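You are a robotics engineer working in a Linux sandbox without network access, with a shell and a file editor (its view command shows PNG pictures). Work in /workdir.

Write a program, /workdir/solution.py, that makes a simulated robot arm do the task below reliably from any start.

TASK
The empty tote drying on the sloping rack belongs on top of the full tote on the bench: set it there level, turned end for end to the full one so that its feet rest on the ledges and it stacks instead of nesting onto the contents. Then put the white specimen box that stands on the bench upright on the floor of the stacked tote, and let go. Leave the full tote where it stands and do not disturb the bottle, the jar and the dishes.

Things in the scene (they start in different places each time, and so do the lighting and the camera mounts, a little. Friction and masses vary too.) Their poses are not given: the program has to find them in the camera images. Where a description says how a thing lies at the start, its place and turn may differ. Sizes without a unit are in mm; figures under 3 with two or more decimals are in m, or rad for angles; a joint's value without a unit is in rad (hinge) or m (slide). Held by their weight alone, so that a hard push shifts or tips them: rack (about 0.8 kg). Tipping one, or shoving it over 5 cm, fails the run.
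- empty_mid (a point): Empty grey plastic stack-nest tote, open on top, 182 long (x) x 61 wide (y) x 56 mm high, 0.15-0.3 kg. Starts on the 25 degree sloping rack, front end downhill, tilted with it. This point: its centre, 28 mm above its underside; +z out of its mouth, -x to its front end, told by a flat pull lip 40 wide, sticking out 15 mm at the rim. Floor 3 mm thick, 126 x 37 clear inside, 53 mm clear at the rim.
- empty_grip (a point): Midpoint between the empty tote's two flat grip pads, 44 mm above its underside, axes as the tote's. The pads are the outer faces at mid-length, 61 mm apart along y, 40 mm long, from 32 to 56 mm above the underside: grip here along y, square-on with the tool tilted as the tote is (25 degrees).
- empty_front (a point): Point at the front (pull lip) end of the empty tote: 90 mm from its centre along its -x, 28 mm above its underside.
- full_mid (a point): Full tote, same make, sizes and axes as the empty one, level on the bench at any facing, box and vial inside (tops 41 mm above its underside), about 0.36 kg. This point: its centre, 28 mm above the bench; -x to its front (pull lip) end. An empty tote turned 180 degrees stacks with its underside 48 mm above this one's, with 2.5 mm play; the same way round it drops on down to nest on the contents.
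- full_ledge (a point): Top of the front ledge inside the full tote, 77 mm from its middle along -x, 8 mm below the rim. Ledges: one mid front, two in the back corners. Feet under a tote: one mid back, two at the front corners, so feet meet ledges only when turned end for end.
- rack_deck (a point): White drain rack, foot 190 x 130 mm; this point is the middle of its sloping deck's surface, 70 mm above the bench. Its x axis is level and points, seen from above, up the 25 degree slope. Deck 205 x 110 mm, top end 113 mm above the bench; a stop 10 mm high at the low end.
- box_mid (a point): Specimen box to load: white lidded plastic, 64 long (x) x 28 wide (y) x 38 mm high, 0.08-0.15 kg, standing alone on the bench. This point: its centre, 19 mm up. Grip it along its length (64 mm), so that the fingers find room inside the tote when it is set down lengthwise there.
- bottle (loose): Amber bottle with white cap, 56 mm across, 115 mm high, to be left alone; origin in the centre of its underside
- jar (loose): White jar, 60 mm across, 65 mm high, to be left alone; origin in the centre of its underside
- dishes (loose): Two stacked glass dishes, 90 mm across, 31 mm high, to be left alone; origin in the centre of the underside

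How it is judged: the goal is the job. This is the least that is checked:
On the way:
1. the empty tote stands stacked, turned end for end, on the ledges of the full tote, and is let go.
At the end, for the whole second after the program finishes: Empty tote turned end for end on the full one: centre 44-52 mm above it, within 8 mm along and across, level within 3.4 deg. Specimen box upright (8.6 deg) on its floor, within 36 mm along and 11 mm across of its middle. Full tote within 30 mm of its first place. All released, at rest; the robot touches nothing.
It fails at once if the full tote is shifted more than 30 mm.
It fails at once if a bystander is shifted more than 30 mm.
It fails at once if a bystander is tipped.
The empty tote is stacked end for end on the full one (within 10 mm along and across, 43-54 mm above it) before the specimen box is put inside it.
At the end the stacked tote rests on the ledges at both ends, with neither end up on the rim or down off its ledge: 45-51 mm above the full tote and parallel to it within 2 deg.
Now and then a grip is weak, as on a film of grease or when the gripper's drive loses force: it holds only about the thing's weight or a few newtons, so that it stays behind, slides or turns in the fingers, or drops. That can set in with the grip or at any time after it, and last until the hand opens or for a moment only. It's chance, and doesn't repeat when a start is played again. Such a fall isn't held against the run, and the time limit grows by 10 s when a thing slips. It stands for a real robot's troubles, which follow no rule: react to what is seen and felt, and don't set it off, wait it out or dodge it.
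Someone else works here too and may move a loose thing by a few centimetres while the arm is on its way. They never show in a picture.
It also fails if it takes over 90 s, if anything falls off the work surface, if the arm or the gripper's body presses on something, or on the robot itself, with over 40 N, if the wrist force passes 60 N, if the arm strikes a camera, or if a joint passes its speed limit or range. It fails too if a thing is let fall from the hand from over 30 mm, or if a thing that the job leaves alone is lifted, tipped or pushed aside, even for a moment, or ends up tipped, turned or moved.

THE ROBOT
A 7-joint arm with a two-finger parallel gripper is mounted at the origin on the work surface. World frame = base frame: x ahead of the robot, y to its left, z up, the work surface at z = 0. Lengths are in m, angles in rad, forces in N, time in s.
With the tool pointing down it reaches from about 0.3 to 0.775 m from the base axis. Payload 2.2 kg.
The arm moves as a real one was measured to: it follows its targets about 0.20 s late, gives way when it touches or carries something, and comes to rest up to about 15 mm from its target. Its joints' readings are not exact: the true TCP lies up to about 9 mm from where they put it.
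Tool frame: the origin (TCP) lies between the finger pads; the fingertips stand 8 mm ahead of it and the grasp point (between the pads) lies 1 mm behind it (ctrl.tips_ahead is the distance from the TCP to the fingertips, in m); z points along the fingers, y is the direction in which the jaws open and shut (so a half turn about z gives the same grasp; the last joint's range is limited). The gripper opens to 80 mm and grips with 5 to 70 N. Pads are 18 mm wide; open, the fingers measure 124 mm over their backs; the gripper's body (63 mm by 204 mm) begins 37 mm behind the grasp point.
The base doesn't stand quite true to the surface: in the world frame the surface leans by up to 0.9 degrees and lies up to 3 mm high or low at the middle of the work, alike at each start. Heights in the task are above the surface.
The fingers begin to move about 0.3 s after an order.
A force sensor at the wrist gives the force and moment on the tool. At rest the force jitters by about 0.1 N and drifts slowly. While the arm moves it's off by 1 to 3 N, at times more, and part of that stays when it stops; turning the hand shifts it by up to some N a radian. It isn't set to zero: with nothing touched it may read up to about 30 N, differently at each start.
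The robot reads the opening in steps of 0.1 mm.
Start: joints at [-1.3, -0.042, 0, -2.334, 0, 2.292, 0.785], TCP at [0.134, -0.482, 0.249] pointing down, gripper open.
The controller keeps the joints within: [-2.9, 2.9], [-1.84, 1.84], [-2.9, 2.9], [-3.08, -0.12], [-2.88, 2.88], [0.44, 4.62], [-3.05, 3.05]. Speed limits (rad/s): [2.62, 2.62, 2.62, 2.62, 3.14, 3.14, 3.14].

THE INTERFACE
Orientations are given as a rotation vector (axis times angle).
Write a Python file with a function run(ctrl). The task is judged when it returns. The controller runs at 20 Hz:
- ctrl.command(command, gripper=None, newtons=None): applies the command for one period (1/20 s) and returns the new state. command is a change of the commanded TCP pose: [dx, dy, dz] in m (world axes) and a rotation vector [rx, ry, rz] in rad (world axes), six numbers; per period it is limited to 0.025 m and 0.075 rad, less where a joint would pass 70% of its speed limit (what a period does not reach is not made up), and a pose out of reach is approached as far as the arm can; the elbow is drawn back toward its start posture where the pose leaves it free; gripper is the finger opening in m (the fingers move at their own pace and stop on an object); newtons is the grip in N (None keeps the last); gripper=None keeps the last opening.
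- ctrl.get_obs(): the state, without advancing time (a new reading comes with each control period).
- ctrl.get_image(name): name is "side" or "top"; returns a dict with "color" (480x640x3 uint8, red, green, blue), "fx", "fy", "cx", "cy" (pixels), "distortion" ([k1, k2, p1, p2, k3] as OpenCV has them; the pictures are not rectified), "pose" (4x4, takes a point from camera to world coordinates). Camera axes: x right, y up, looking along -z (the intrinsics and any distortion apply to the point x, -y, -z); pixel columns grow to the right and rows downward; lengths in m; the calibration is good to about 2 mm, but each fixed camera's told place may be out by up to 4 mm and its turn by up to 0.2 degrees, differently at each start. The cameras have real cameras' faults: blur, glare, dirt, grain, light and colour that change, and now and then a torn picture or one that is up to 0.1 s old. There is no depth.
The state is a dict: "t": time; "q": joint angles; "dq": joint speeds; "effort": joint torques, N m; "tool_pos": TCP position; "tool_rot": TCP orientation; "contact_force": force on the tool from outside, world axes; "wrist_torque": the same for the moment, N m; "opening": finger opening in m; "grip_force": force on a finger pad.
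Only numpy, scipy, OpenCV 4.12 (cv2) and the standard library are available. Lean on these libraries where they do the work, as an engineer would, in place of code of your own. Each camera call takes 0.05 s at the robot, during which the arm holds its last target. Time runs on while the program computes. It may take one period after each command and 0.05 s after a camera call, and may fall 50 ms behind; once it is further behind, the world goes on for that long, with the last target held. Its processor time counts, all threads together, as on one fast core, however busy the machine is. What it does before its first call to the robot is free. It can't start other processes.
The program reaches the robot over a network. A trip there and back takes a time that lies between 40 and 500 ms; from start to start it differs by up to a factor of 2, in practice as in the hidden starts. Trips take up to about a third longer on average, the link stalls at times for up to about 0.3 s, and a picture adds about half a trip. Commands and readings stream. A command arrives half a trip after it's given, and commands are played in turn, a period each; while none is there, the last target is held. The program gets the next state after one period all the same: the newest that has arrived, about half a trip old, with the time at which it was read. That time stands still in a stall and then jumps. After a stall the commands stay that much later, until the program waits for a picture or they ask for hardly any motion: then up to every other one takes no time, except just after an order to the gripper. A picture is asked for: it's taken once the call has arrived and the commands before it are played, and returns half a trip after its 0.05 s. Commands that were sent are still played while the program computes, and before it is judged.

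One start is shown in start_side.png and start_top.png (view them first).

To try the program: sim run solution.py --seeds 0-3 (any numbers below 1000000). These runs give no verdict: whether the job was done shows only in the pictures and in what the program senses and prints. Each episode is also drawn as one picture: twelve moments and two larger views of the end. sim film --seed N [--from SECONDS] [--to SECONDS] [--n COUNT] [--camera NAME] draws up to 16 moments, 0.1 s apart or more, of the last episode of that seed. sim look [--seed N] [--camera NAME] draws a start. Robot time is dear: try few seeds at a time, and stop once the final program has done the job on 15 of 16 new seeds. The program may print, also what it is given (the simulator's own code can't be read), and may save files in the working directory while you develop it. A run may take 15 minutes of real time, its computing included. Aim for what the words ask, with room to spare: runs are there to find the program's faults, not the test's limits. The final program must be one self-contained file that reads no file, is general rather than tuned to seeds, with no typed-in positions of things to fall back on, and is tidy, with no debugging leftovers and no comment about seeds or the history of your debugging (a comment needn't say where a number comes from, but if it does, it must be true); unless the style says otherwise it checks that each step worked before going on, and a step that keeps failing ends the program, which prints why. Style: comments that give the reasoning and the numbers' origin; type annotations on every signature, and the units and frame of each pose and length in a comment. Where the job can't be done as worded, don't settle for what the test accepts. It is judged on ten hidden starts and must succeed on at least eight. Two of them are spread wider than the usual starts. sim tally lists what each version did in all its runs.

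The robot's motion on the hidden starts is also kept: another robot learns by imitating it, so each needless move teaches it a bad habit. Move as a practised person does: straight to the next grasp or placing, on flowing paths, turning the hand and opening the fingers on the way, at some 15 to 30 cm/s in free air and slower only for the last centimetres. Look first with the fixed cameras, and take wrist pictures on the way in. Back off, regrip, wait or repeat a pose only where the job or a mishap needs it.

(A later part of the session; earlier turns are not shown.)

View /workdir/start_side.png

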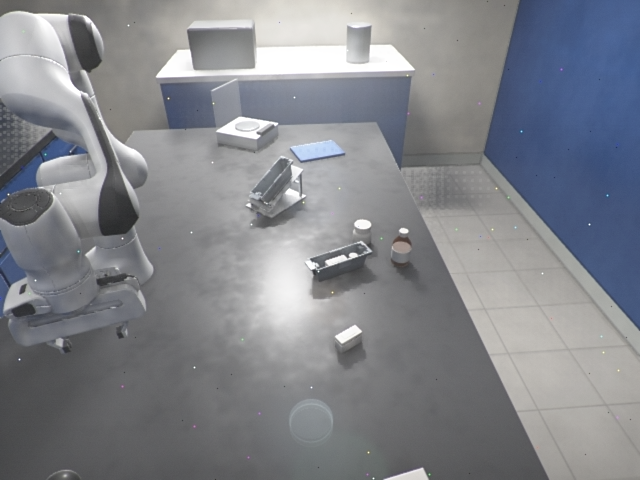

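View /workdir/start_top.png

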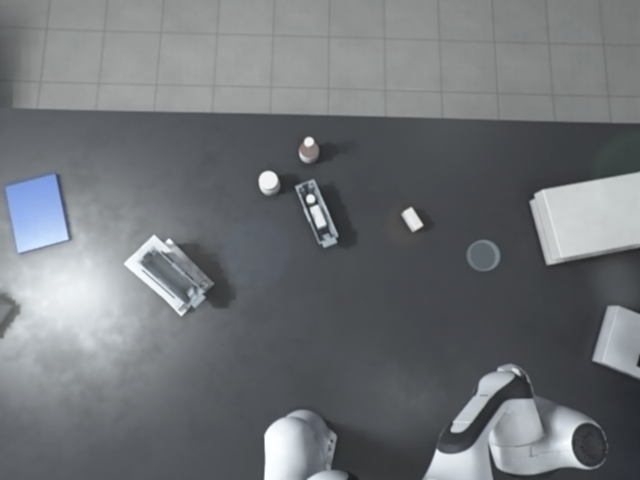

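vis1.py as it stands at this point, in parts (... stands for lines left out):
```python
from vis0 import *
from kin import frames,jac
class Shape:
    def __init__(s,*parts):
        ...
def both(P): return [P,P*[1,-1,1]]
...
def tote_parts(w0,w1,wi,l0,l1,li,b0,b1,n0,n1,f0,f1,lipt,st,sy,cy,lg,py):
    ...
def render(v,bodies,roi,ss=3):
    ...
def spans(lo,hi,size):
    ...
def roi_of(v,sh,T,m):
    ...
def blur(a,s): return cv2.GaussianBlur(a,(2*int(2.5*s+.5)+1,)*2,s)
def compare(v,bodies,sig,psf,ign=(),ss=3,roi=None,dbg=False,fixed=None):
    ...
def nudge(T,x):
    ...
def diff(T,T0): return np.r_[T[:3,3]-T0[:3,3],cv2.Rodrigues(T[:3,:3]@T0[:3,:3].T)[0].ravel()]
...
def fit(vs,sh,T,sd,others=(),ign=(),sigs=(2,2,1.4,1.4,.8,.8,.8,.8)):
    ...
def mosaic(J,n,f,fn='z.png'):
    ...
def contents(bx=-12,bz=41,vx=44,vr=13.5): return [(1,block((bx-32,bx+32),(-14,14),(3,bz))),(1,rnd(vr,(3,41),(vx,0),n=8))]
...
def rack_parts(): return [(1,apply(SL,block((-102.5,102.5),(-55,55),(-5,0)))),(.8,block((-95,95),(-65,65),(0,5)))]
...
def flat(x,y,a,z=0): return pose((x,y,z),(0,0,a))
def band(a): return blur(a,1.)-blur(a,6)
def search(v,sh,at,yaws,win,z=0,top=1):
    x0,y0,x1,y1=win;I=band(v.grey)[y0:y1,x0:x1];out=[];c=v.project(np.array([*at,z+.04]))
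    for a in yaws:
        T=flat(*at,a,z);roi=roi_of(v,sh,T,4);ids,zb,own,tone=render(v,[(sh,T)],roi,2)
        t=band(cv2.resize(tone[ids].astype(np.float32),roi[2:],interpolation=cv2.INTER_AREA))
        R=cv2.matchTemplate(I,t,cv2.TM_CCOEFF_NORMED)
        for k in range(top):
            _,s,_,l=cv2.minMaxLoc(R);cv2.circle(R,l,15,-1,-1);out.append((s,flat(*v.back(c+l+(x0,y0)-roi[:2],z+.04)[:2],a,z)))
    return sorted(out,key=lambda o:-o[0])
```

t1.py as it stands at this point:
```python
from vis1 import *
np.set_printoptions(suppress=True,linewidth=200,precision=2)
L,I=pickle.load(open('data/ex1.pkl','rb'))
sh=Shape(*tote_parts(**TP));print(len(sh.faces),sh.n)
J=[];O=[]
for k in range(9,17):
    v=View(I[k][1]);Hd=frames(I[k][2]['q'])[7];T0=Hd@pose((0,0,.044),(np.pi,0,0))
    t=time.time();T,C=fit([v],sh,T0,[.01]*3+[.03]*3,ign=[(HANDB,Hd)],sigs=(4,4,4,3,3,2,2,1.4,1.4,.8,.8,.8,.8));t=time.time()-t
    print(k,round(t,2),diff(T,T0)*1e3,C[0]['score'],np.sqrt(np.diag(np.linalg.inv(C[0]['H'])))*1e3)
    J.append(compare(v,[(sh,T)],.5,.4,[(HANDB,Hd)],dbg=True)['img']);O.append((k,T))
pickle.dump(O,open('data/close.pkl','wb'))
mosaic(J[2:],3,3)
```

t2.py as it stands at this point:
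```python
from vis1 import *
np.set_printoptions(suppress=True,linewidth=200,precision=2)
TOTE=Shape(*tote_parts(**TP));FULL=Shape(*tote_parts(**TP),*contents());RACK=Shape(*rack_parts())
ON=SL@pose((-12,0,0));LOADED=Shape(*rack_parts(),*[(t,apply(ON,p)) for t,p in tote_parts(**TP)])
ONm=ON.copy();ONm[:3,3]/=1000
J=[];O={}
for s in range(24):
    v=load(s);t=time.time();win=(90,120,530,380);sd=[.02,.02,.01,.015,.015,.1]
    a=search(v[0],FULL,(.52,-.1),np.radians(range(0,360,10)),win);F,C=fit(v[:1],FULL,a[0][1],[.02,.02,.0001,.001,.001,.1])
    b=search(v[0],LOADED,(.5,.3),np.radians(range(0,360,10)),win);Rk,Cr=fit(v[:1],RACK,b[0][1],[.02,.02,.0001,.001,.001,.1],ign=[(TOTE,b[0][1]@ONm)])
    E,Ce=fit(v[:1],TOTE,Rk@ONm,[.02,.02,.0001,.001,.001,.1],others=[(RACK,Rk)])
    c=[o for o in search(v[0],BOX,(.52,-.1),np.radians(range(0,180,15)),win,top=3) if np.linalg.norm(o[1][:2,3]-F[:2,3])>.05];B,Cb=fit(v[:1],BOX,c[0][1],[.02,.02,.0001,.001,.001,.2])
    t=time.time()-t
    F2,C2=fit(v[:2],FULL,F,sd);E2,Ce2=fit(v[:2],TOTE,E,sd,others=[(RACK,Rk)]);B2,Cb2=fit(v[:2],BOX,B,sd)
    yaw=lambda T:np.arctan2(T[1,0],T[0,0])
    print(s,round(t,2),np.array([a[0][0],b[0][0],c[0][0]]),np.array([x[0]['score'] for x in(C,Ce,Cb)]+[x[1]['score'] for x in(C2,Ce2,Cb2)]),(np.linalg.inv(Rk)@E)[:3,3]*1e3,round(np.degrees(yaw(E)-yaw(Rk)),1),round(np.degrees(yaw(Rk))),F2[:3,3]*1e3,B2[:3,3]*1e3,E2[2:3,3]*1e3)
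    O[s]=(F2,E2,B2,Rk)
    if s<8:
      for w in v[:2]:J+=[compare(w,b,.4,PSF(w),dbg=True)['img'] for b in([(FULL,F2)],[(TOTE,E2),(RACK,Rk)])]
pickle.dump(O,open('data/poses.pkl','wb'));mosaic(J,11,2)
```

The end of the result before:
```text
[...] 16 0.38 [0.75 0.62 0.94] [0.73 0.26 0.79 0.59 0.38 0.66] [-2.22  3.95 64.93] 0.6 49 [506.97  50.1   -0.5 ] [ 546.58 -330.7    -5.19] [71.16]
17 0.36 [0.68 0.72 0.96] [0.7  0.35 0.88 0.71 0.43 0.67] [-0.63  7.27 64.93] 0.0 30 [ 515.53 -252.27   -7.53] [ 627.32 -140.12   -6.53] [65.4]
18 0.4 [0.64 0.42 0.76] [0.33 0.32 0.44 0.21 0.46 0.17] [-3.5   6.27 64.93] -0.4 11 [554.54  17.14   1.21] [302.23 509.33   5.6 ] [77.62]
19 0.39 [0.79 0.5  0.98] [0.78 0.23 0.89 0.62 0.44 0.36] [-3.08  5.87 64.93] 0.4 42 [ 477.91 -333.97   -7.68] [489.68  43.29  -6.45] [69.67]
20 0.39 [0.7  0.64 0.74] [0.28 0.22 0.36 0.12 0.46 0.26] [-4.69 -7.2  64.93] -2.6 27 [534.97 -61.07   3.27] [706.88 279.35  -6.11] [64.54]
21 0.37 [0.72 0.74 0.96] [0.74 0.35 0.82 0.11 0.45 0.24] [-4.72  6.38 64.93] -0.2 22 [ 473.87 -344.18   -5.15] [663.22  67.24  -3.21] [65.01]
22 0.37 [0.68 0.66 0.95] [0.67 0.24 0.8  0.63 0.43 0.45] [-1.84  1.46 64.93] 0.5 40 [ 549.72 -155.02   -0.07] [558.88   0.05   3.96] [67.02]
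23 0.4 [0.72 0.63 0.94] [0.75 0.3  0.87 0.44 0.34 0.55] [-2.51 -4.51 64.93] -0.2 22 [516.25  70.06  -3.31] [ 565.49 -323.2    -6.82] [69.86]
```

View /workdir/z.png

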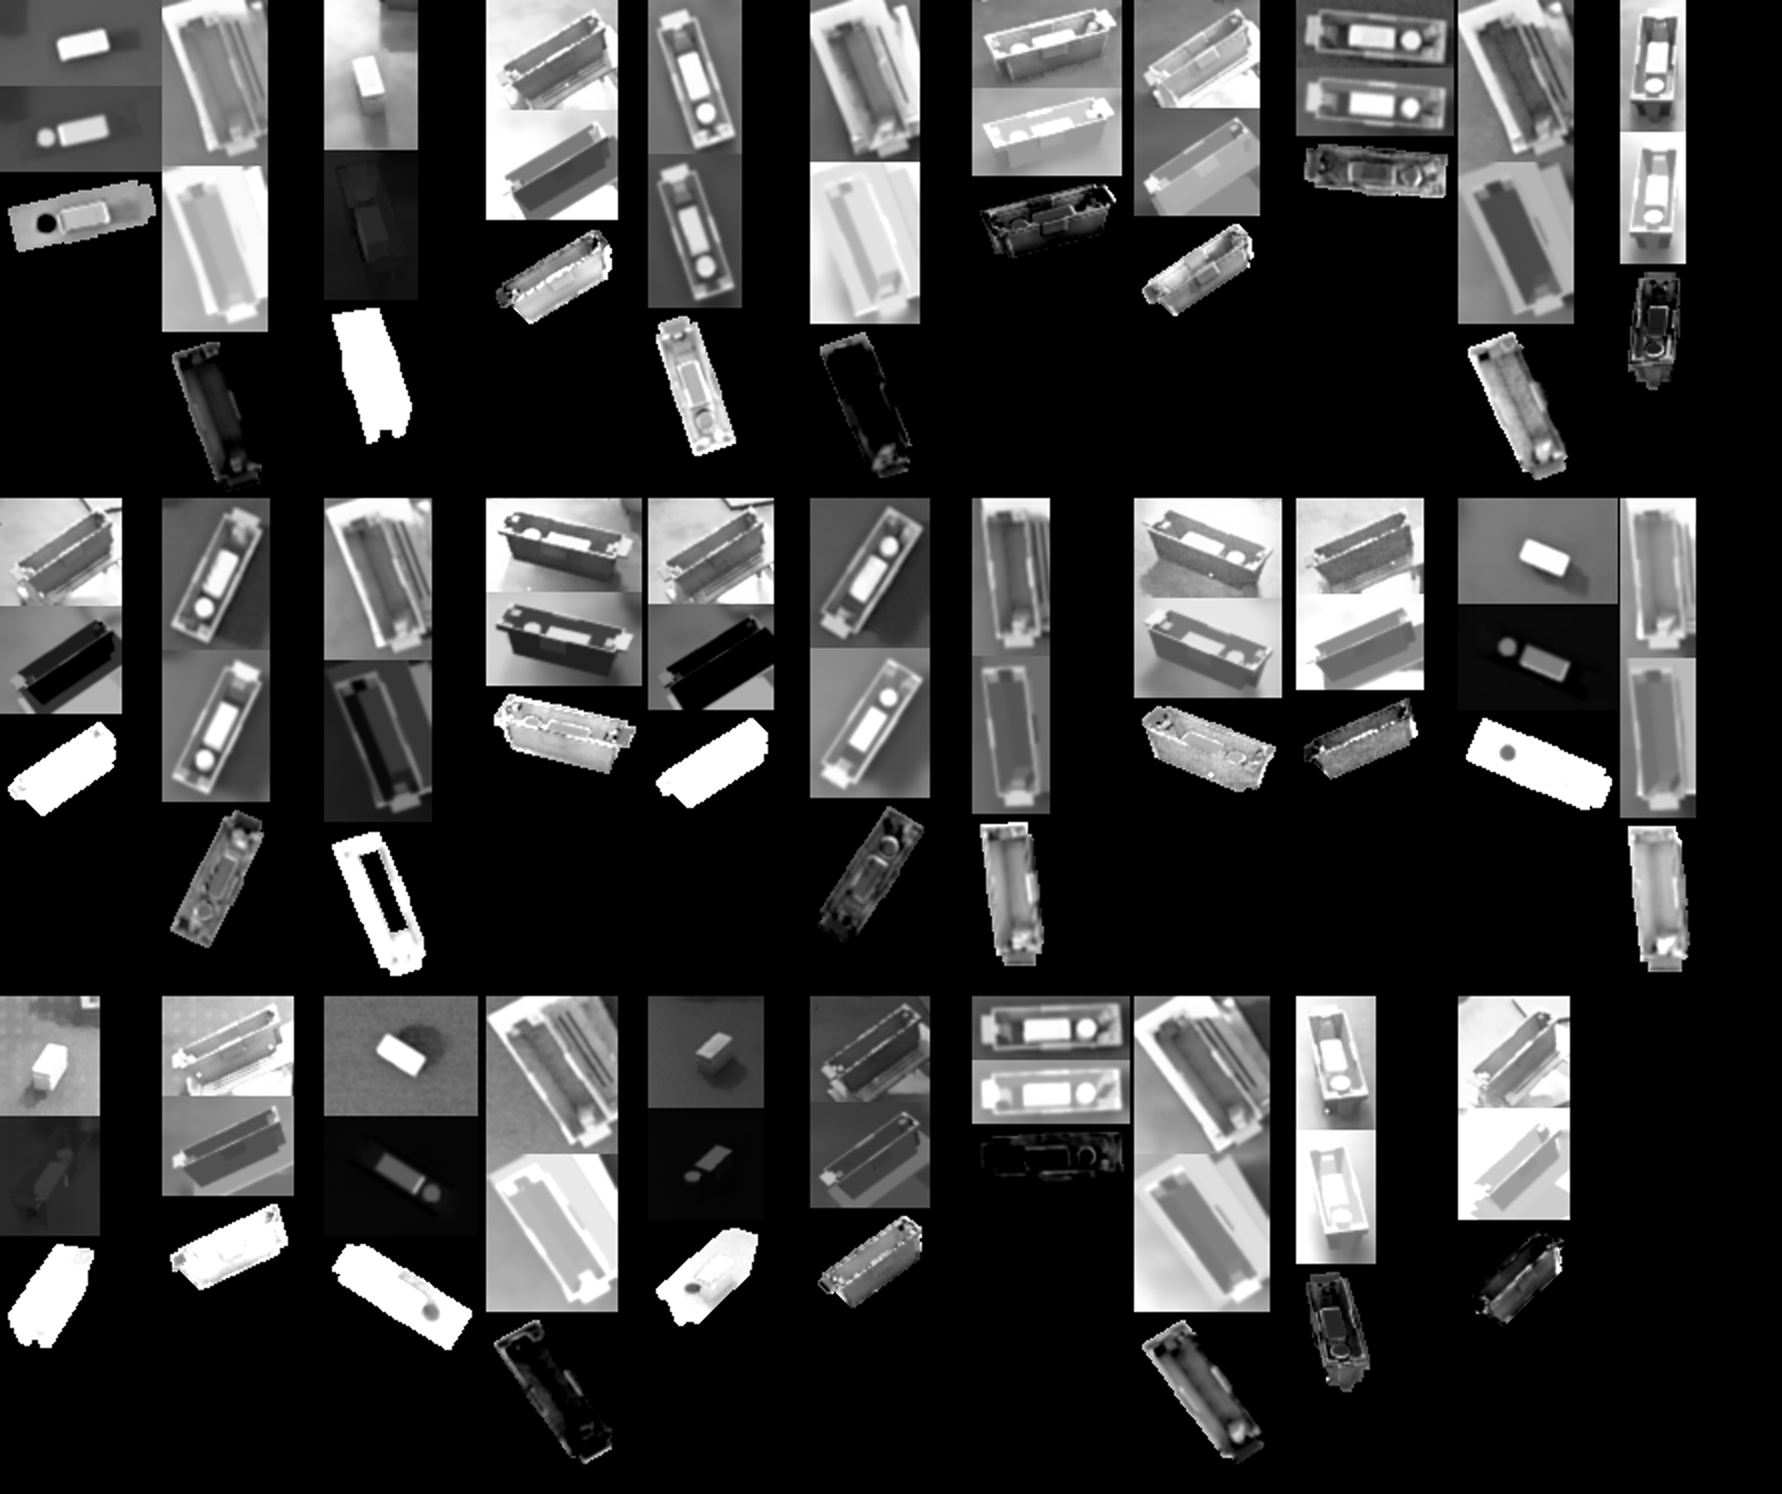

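```bash
cd /workdir; export OPENBLAS_NUM_THREADS=1; python3 - <<'E'
s=open('vis1.py').read()
s=s.replace("def band(a): return blur(a,1.)-blur(a,6)","""def band(a,floor):
    b=blur(a,.8)-blur(a,3);return b/np.sqrt(blur(b*b,2.5)+floor**2)""").replace("band(v.grey)","band(v.grey,4)").replace("interpolation=cv2.INTER_AREA))\n        R=","interpolation=cv2.INTER_AREA),.03)\n        R=")
s=s.replace("r=r,i=i,","r=r,i=i,wt=wt,")
open('vis1.py','w').write(s)
E
sed -i 's/pose((-12,0,0))/pose((-5,0,0))/; s/mosaic(J,11,2)//' t2.py; python3 t2.py
cat > t3.py <<'E'
from vis1 import *
import json,sys,os
from multiprocessing import Pool
np.set_printoptions(suppress=True,linewidth=200,precision=2)
L,I=pickle.load(open('data/ex1.pkl','rb'));O=pickle.load(open('data/poses.pkl','rb'))
P=dict(TP,bx=-12,vx=44,vr=13.5)
if os.path.exists('tp.json'):P.update(json.load(open('tp.json')))
names=list(P)
def mk(P,full): return Shape(*tote_parts(**{k:P[k] for k in TP}),*(contents(P['bx'],41,P['vx'],P['vr']) if full else []))
obs=[]
for k,T in pickle.load(open('data/close.pkl','rb')):
    Hd=frames(I[k][2]['q'])[7];obs.append([View(I[k][1]),0,T,Hd@pose((0,0,.044),(np.pi,0,0)),[(HANDB,Hd)],.01])
for s in range(24):
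    for v in load(s)[:2]:obs.append([v,1,O[s][0],O[s][0],[],.004])
def one(j):
    v,full,T,T0,ign,sd=obs[j];sh=SH[full][0];ps=PSF(v)
    c=compare(v,[(sh,T)],.8,ps,ign,4);w=np.sqrt(c['wt'])/c['sc']/4
    f=lambda sh,T:compare(v,[(sh,T)],.8,ps,ign,4,c['roi'],fixed=c['i'])['r']*w
    D=[(f(a,T)-f(b,T))/1.2 for a,b in SH[full][1]]+[(f(sh,nudge(T,e))-f(sh,nudge(T,-e)))/2/e.sum() for e in np.diag([.0007]*3+[.01]*3)]
    D=np.array(D).T;H=D.T@D;g=-D.T@(c['r']*w);n=len(names);Pp=np.diag(1/np.array([sd]*3+[.03]*3)**2);H[n:,n:]+=Pp;g[n:]-=Pp@diff(T,T0)
    return H,g,c['score']
for it in range(int(sys.argv[1])):
    SH=[(mk(P,f),[(mk({**P,k:P[k]+.6},f),mk({**P,k:P[k]-.6},f)) for k in names]) for f in(0,1)];n=len(names)
    with Pool(4) as p:R=p.map(one,range(len(obs)))
    A=np.eye(n)*2;b=np.zeros(n)
    for H,g,s in R:
        k=H[:n,n:]@np.linalg.inv(H[n:,n:]);A+=H[:n,:n]-k@H[n:,:n];b+=g[:n]-k@g[n:]
    x=np.clip(np.linalg.solve(A,b)*1.5,-1.5,1.5)
    for o,(H,g,s) in zip(obs,R):o[2]=nudge(o[2],np.linalg.solve(H[n:,n:],g[n:]*1.3-H[n:,:n]@x))
    P={k:round(P[k]+d,2) for k,d in zip(names,x)};sc=np.array([r[2] for r in R]);print(sc[:8].mean(),sc[8::2].mean(),sc[9::2].mean(),json.dumps(P))
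json.dump(P,open('tp.json','w'))
for o in obs[:8]:print(diff(o[2],o[3])*1e3)
for k in(8,9):print('depth',np.mean([o[0].W[2,:3]@diff(o[2],o[3])[:3] for o in obs[k::2]])*1e3)
mosaic([compare(o[0],[(mk(P,0),o[2])],.5,.4,o[4],dbg=True)['img'] for o in obs[2:8]],3,3)
E
time python3 t3.py 14 | tail -14
```

```text
0 0.36 [0.52 0.47 0.88] [0.72 0.39 0.88 0.59 0.45 0.21] [-0.89  3.54 67.89] -0.6 17 [596.68 -76.57  -3.56] [ 505.41 -251.51   -3.45] [70.72]
1 0.34 [0.61 0.58 0.89] [0.73 0.48 0.87 0.47 0.38 0.41] [-2.59 -5.91 67.89] -0.2 17 [543.75  61.03  -9.3 ] [ 424.5  -180.33   -8.5 ] [64.74]
2 0.36 [0.63 0.47 0.86] [0.71 0.38 0.84 0.61 0.46 0.67] [-0.15 -2.26 67.89] -0.0 22 [492.61 -65.51  -0.04] [ 614.99 -215.66   -0.08] [70.54]
3 0.36 [0.48 0.54 0.86] [0.75 0.45 0.87 0.69 0.42 0.77] [-0.36  4.99 67.89] 0.1 19 [605.11   7.6   -3.82] [ 539.94 -285.05   -2.73] [64.52]
4 0.36 [0.64 0.51 0.91] [0.79 0.34 0.86 0.67 0.49 0.59] [-0.83 10.71 67.89] -0.1 4 [539.68 -38.92  -6.03] [ 562.95 -202.31   -6.74] [67.18]
5 0.31 [0.47 0.58 0.85] [0.66 0.43 0.84 0.59 0.42 0.51] [-2.37  8.24 67.89] 0.4 1 [ 498.03 -284.36   -1.61] [457.26  31.69   6.89] [73.4]
6 0.38 [0.5  0.35 0.87] [0.69 0.51 0.74 0.63 0.45 0.71] [-1.23  6.63 67.89] 0.3 30 [ 650.19 -176.16    1.48] [481.64  71.69  -0.37] [70.91]
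7 0.39 [0.62 0.38 0.9 ] [0.73 0.34 0.88 0.58 0.45 0.23] [-0.98 -0.7  67.89] -0.3 35 [ 597.25 -100.35   -1.32] [ 487.11 -141.88   -3.35] [73.2]
8 0.4 [0.69 0.43 0.94] [0.73 0.4  0.89 0.71 0.5  0.6 ] [-2.82  4.25 67.89] 0.0 56 [ 439.28 -166.25   -3.16] [578.96 -96.57  -4.02] [68.73]
9 0.38 [0.62 0.36 0.83] [0.62 0.35 0.68 0.24 0.29 0.16] [-3.1   7.42 67.89] -0.4 20 [ 632.48 -159.15    7.07] [500.84  70.37   9.5 ] [78.27]
10 0.39 [0.68 0.51 0.84] [0.72 0.43 0.86 0.45 0.48 0.24] [-1.02  5.39 67.89] -0.4 13 [454.56 -53.89   6.11] [ 543.61 -205.55    1.67] [76.22]
11 0.4 [0.51 0.33 0.89] [0.71 0.24 0.84 0.56 0.43 0.46] [-2.67 -8.62 67.89] -0.1 17 [ 431.65 -353.22   -0.01] [439.93 -64.74  -1.22] [71.16]
12 0.41 [0.53 0.41 0.92] [0.79 0.5  0.64 0.62 0.46 0.77] [-2.63 -2.9  67.9 ] -0.0 25 [498.63 -60.81  -1.8 ] [ 584.42 -223.     -2.8 ] [73.91]
13 0.44 [0.49 0.46 0.85] [0.76 0.42 0.84 0.21 0.29 0.28] [-2.01  3.76 67.89] 0.1 37 [595.23  22.63  -7.96] [ 459.14 -310.32    2.52] [75.36]
14 0.39 [0.69 0.44 0.92] [0.77 0.41 0.85 0.71 0.34 0.66] [-4.51 -0.17 67.88] 0.7 58 [ 441.94 -324.3    -8.17] [579.08  49.15  -7.63] [63.92]
15 0.38 [0.52 0.38 0.94] [0.76 0.23 0.8  0.7  0.48 0.59] [-1.26 -7.39 67.89] -4.2 -6 [ 475.28 -292.92   -5.02] [595.21 -67.04  -3.67] [64.33]
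16 0.35 [0.57 0.48 0.84] [0.73 0.38 0.79 0.59 0.38 0.66] [-2.38  5.12 67.89] 0.9 49 [506.97  50.1   -0.5 ] [ 546.58 -330.7    -5.19] [71.1]
17 0.36 [0.59 0.55 0.9 ] [0.7  0.45 0.88 0.71 0.42 0.67] [-0.64  6.42 67.89] -0.2 29 [ 515.52 -252.27   -7.53] [ 627.32 -140.12   -6.53] [65.39]
18 0.34 [0.53 0.34 0.76] [0.62 0.34 0.67 0.64 0.46 0.54] [-3.62  6.56 67.89] 0.0 11 [ 499.99 -358.27   -2.65] [551.51  29.17   2.75] [77.61]
19 0.39 [0.65 0.37 0.95] [0.78 0.32 0.89 0.62 0.43 0.36] [-1.72  4.36 67.89] 0.2 41 [ 477.91 -333.97   -7.69] [489.68  43.29  -6.45] [70.08]
20 0.35 [0.51 0.47 0.97] [0.62 0.26 0.8  0.61 0.46 0.72] [-1.08 -7.71 67.89] -3.1 27 [ 402.82 -314.1    -4.59] [536.52 -73.19  -5.44] [64.58]
21 0.38 [0.62 0.56 0.91] [0.74 0.39 0.82 0.11 0.44 0.24] [-1.66  6.44 67.89] -0.4 22 [ 473.87 -344.18   -5.15] [663.22  67.24  -3.21] [65.05]
22 0.39 [0.53 0.42 0.88] [0.67 0.44 0.8  0.63 0.44 0.45] [-1.13  0.07 67.89] 0.9 40 [ 549.72 -155.02   -0.07] [558.88   0.05   3.96] [67.43]
23 0.39 [0.67 0.44 0.83] [0.75 0.38 0.87 0.44 0.3  0.55] [ 0.27 -4.57 67.89] -0.2 22 [516.25  70.07  -3.31] [ 565.49 -323.2    -6.82] [70.33]
0.6218242 0.7685244 0.7134455 {"w0": 20.82, "w1": 29.66, "wi": 25.92, "l0": 80.17, "l1": 91.28, "li": 87.3, "b0": 66.23, "b1": 75.63, "n0": 13.47, "n1": 6.5, "f0": 4.61, "f1": 10.97, "lipt": 3.31, "st": 81.9, "sy": 7.33, "cy": 10.34, "lg": 71.87, "py": 23.48, "bx": -11.95, "vx": 44.95, "vr": 13.88}
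0.6220593 0.76838523 0.7175746 {"w0": 20.82, "w1": 29.66, "wi": 25.92, "l0": 80.15, "l1": 91.28, "li": 87.3, "b0": 66.21, "b1": 75.63, "n0": 13.47, "n1": 6.48, "f0": 4.61, "f1": 10.97, "lipt": 3.31, "st": 81.89, "sy": 7.32, "cy": 10.34, "lg": 71.86, "py": 23.47, "bx": -11.94, "vx": 44.98, "vr": 13.87}
0.62154305 0.7686412 0.7186153 {"w0": 20.81, "w1": 29.66, "wi": 25.93, "l0": 80.15, "l1": 91.27, "li": 87.29, "b0": 66.21, "b1": 75.61, "n0": 13.47, "n1": 6.48, "f0": 4.6, "f1": 10.95, "lipt": 3.32, "st": 81.87, "sy": 7.3, "cy": 10.35, "lg": 71.88, "py": 23.47, "bx": -11.95, "vx": 44.94, "vr": 13.86}
0.6216867 0.7684915 0.7197037 {"w0": 20.81, "w1": 29.66, "wi": 25.92, "l0": 80.14, "l1": 91.26, "li": 87.29, "b0": 66.2, "b1": 75.61, "n0": 13.47, "n1": 6.49, "f0": 4.6, "f1": 10.96, "lipt": 3.32, "st": 81.84, "sy": 7.27, "cy": 10.35, "lg": 71.88, "py": 23.47, "bx": -11.96, "vx": 44.93, "vr": 13.86}
[ -6.5   26.6   -8.03  34.13 -10.78   7.84]
[ -4.35  28.78 -10.35   0.15   8.05  -7.84]
[  0.22  14.17  -2.76 -10.04 -18.35  35.68]
[  2.71   4.27   7.43  35.39 -31.2   43.09]
[  2.76   8.22   3.7   54.21 -32.94  36.38]
[ 0.16 13.72 -5.95 47.56  7.69 55.73]
[-0.63  9.15 -6.37 36.02 16.15 26.13]
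[ -1.43   8.47 -10.35  39.58  28.1   11.52]
depth -3.0119858486929547
depth -1.808819803963923

real	1m42.573s
user	4m44.136s
sys	0m33.915s
```

```bash
cd /workdir; export OPENBLAS_NUM_THREADS=1; cat >> vis1.py <<'E'
def overlay(v,bodies,roi,f=5):
    ids,zb,own,_=render(v,bodies,roi,f);x0,y0,w,h=roi
    im=cv2.resize(v.color[y0:y0+h,x0:x0+w,::-1],None,fx=f,fy=f,interpolation=cv2.INTER_CUBIC)
    e=(ids!=np.roll(ids,1,0))|(ids!=np.roll(ids,1,1));im[e]=im[e]*.5+np.array([0,0,127]);return im
E
cat > t4.py <<'E'
from vis1 import *
import json
P=json.load(open('tp.json'));sh=Shape(*tote_parts(**{k:P[k] for k in TP}))
L,I=pickle.load(open('data/ex1.pkl','rb'))
HB=Shape((1,block((-30,30),(-102,102),(-103,-80))),(1,block((-30,30),(-102,102),(-80,-38),(-18,18),(-100,100))),*[(1,p) for p in both(block((-10,10),(38,56),(-38,8),(-9,9),(30.5,43)))])
J=[]
for k in (7,9,10,11,12,13,14,15,16):
    v=View(I[k][1]);Hd=frames(I[k][2]['q'])[7];c=v.project(Hd[:3,3]).astype(int);f=4 if k>10 else 7;w=600//f
    J.append(overlay(v,[(sh,Hd@pose((0,0,.044),(np.pi,0,0))),(HB,Hd)],(c[0]-w//2,c[1]-w//2,w,w),f))
mosaic(J,3,1)
E
python3 t4.py
```

View /workdir/z.png

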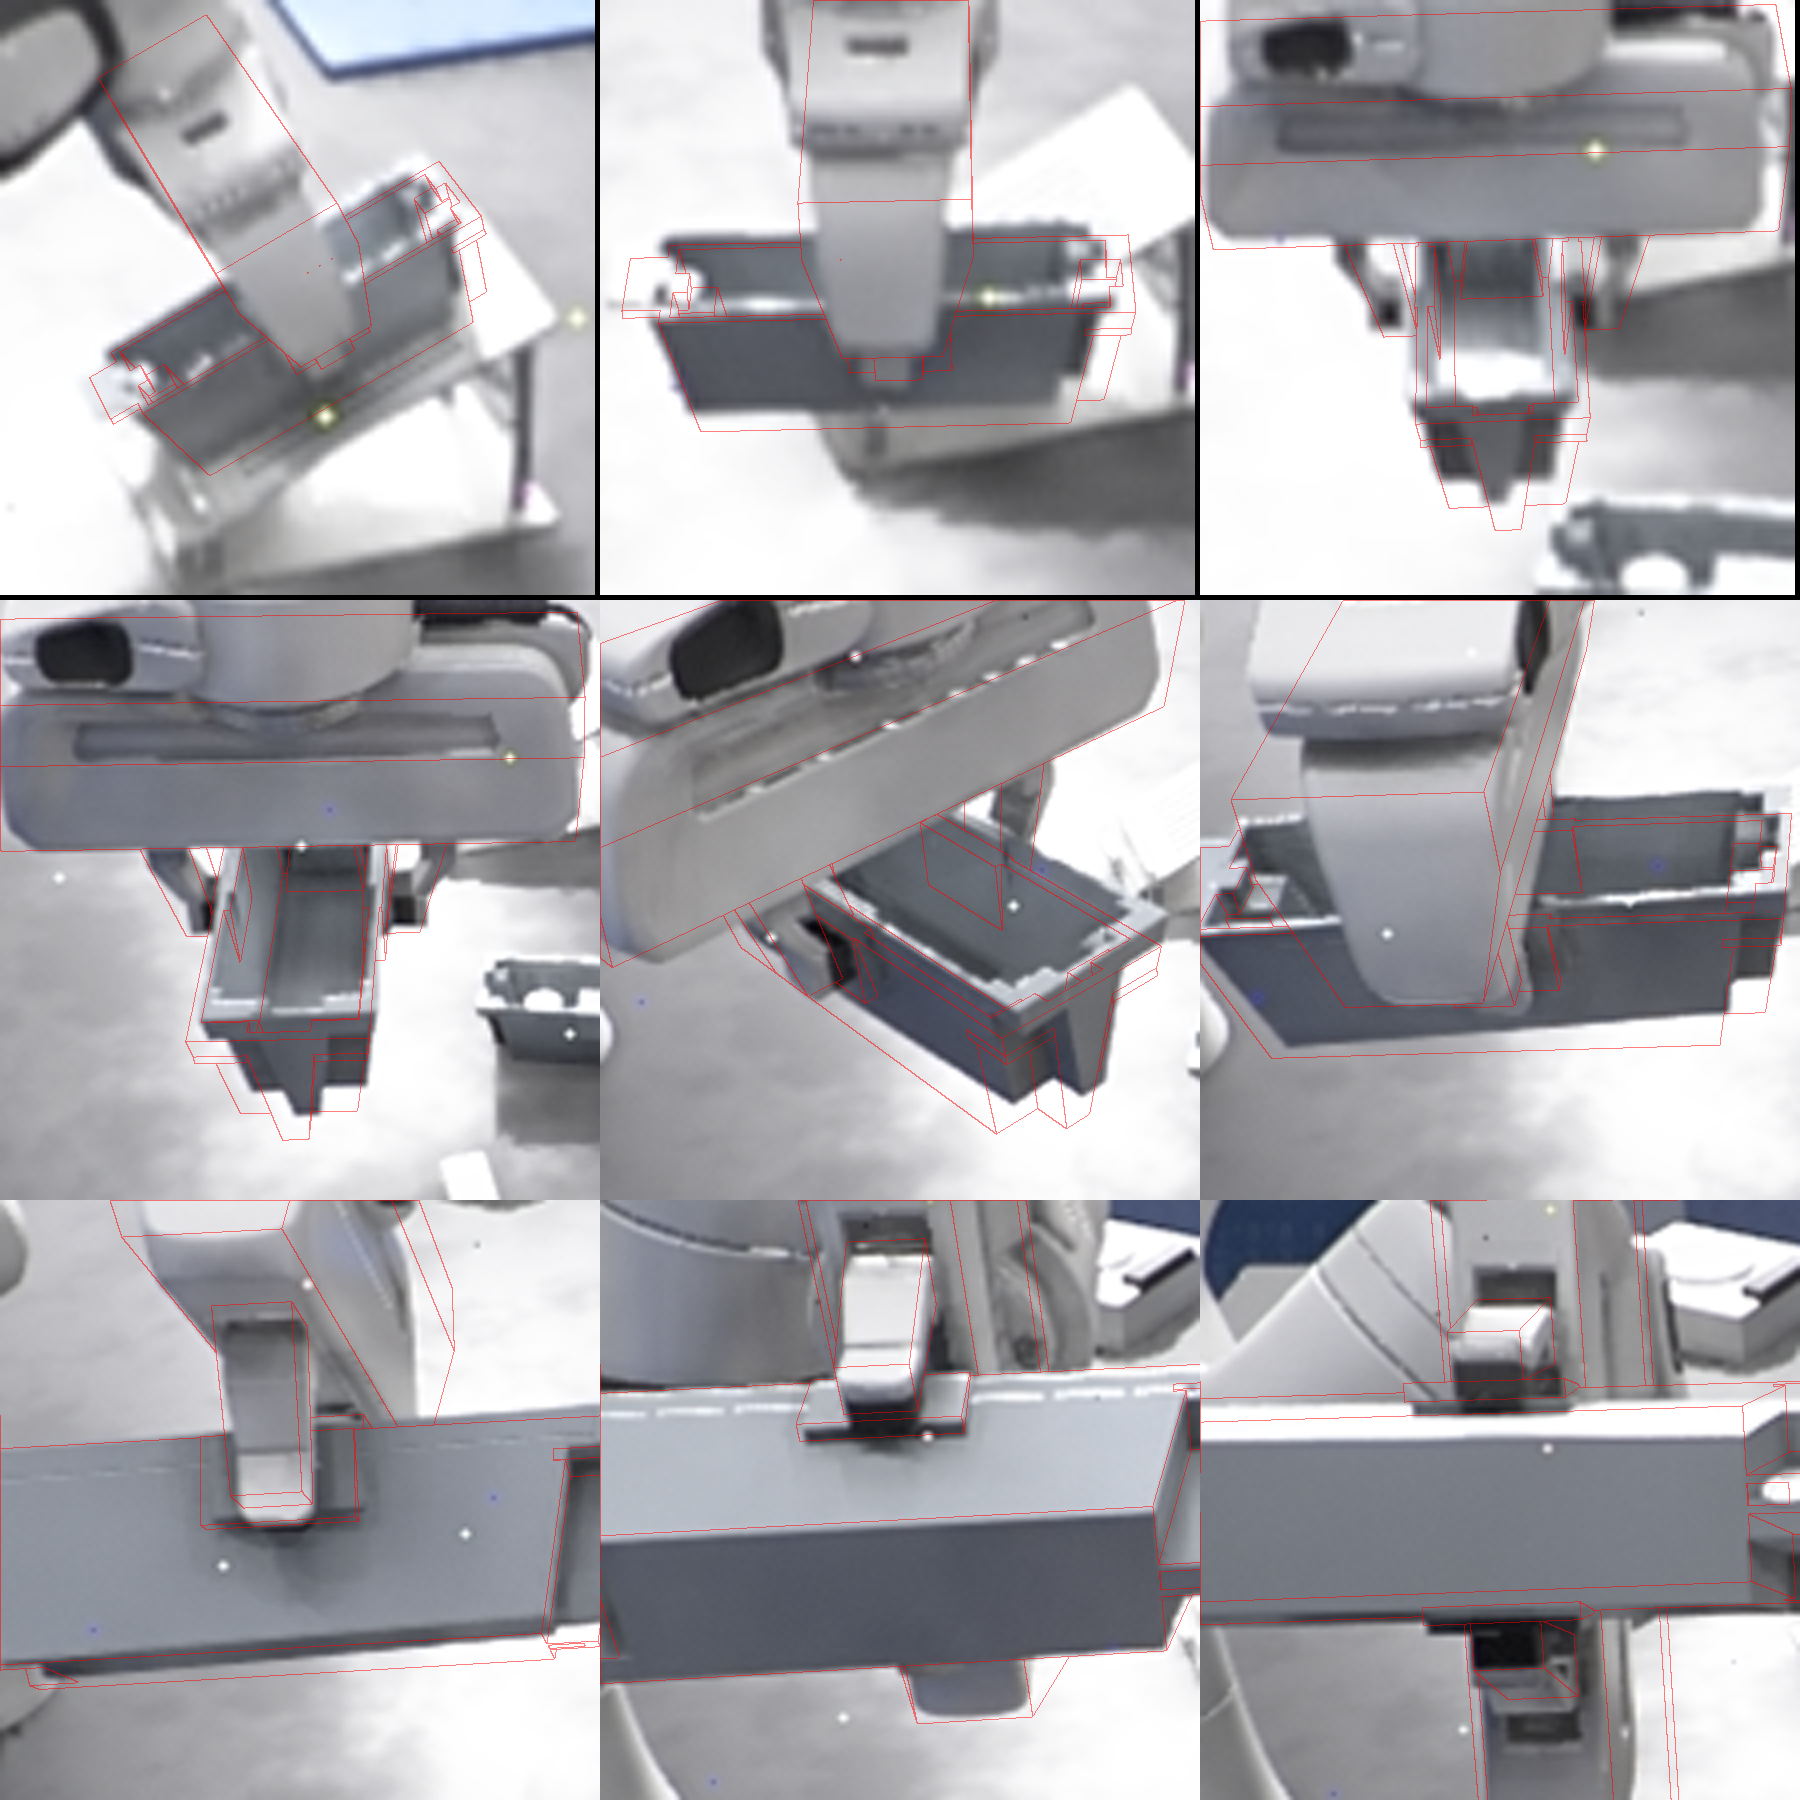

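```bash
cd /workdir; export OPENBLAS_NUM_THREADS=1; cat > t5.py <<'E'
from vis1 import *
import json
from scipy.optimize import least_squares
np.set_printoptions(suppress=True,linewidth=200,precision=1)
P=json.load(open('tp.json'));sh=Shape(*tote_parts(**{k:P[k] for k in TP}))
L,I=pickle.load(open('data/ex1.pkl','rb'));G=pose((0,0,.044),(np.pi,0,0));obs=[]
for k in range(7,17):
    v=View(I[k][1]);q=I[k][2]['q'];Hd=frames(q)[7]
    T,C=fit([v],sh,nudge(Hd@G,np.r_[0,.004,.002,0,0,0]),[.02]*3+[.05]*3,ign=[(HANDB,Hd)],sigs=(3,3,2,2,1.4,1.4)+(.8,)*14)
    W=np.linalg.cholesky(np.linalg.inv(np.linalg.inv(C[0]['H'])+np.diag([.0005]*3+[.003]*3)**2)).T;obs.append((q,T,W,v));print(k,diff(T,Hd@G)*1e3,q)
def res(x,raw=0):
    R=[]
    for q,T,W,v in obs:
        M=frames(q+x[:7])[7]@nudge(G,x[7:13]);M=v.T@pose(x[13:16],x[16:19])@v.W@M;d=diff(T,M);R.append(W@d)
        if raw:print(np.r_[v.W[:3,:3]@d[:3],v.W[:3,:3]@d[3:]]*1e3,np.linalg.norm(W@d).round(1))
    return np.r_[np.ravel(R),x/np.r_[[.02]*7,.005,.0005,.005,.003,.03,.003,[.003]*3,[.002]*3]]
r=least_squares(res,np.zeros(19),x_scale=.01);print(r.x*1e3,np.sqrt(np.diag(np.linalg.inv(r.jac.T@r.jac)))*1e3,sep='\n');res(r.x,1)
J=[]
for s in range(12):
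    d=pickle.load(open(f'data/s{s}.pkl','rb'));v=View(d['im'][1][1]);Hd=frames(d['obs']['q'])[7]
    g=np.stack(np.meshgrid(np.linspace(.14,-.14,400),np.linspace(-.3,.04,480)),-1);Q=apply(Hd,np.stack([g[...,0]*0+.02,-g[...,0],g[...,1]],-1))
    im=cv2.remap(v.color[...,::-1].copy(),v.project(Q).astype(np.float32),None,cv2.INTER_CUBIC);im[::40]=(0,0,255);im[:,::40]=(0,0,255);J.append(im)
mosaic(J,4,1)
E
python3 t5.py
```

View /workdir/z.png

```text
7 [ -8.   19.5 -10.4   1.3 -17.1 -19.6] [ 0.6  0.4 -0.2 -2.4 -0.1  3.2  1.1]
8 [ -8.1  17.8  -7.1 -12.3  -7.6   4.7] [ 0.8  0.2 -0.4 -2.5 -0.2  3.1  1.1]
9 [ -6.3  24.7  -7.1  24.  -15.5  -3.5] [ 0.2  0.  -0.2 -2.4 -0.   2.4  0.8]
10 [ -5.5  52.5 -31.7 -31.5   3.9  -4.7] [-0.1  0.1 -0.1 -2.4 -0.   2.4  2.1]
11 [  0.5  14.9  -3.2  -7.9 -19.4  30.4] [-0.7  0.4 -0.1 -1.3  0.   1.6  1.5]
12 [  2.7   4.6   7.1  34.6 -30.8  42.3] [-0.9  0.7  0.  -0.5  0.   1.3  0.7]
13 [  2.6   8.5   3.5  53.4 -29.8  40.9] [-1.   0.7  0.1 -0.5 -0.   1.3 -0.1]
14 [ 0.2 14.  -6.2 47.2 13.2 63.1] [-0.8  0.2 -0.1 -1.5 -0.6  2.3  0.2]
15 [-0.6  9.2 -6.4 35.  16.3 26.6] [-0.7  0.2 -0.2 -1.6 -1.8  2.5  1.1]
16 [ -0.7  11.4  -1.8 -56.3  27.4  14.1] [-0.7  0.2 -0.2 -1.7 -2.4  2.1  1.6]
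[-17.8  -3.1  27.8  -6.5  13.3 -31.6 -30.1   3.1  -0.7  -7.1   3.9  39.8  -0.5   0.1   0.7   2.4   1.2   0.8  -0. ]
[2.7 3.  2.3 3.  1.6 1.8 3.2 0.4 0.3 0.6 1.5 1.8 3.  1.8 1.7 0.9 0.8 1.5 1.6]
[ 0.3 -1.4 19.   1.5 40.4 13.4] 7.6
[-0.3 -3.8 16.3 -7.7 15.3  9. ] 8.7
[-0.6 -1.6 17.8  8.7 32.6 12.2] 13.8
[ -0.5   0.3  56.1 -10.   41.9   1.9] 10.2
[ -0.9   1.4   5.7 -11.2  17.7 -11.9] 8.6
[ 2.4 -1.  -6.3 13.8 -7.1  0.8] 11.2
[  1.9   1.5  -2.6   3.7 -11.7  10.3] 8.6
[ -2.1  -0.3   0.2   8.  -28.   -4.1] 9.7
[-0.8  2.4  1.1 25.8 -7.3 -6.3] 10.6
[ -1.4  -2.   -0.2 -52.4  -7.6  -4.8] 17.3
```

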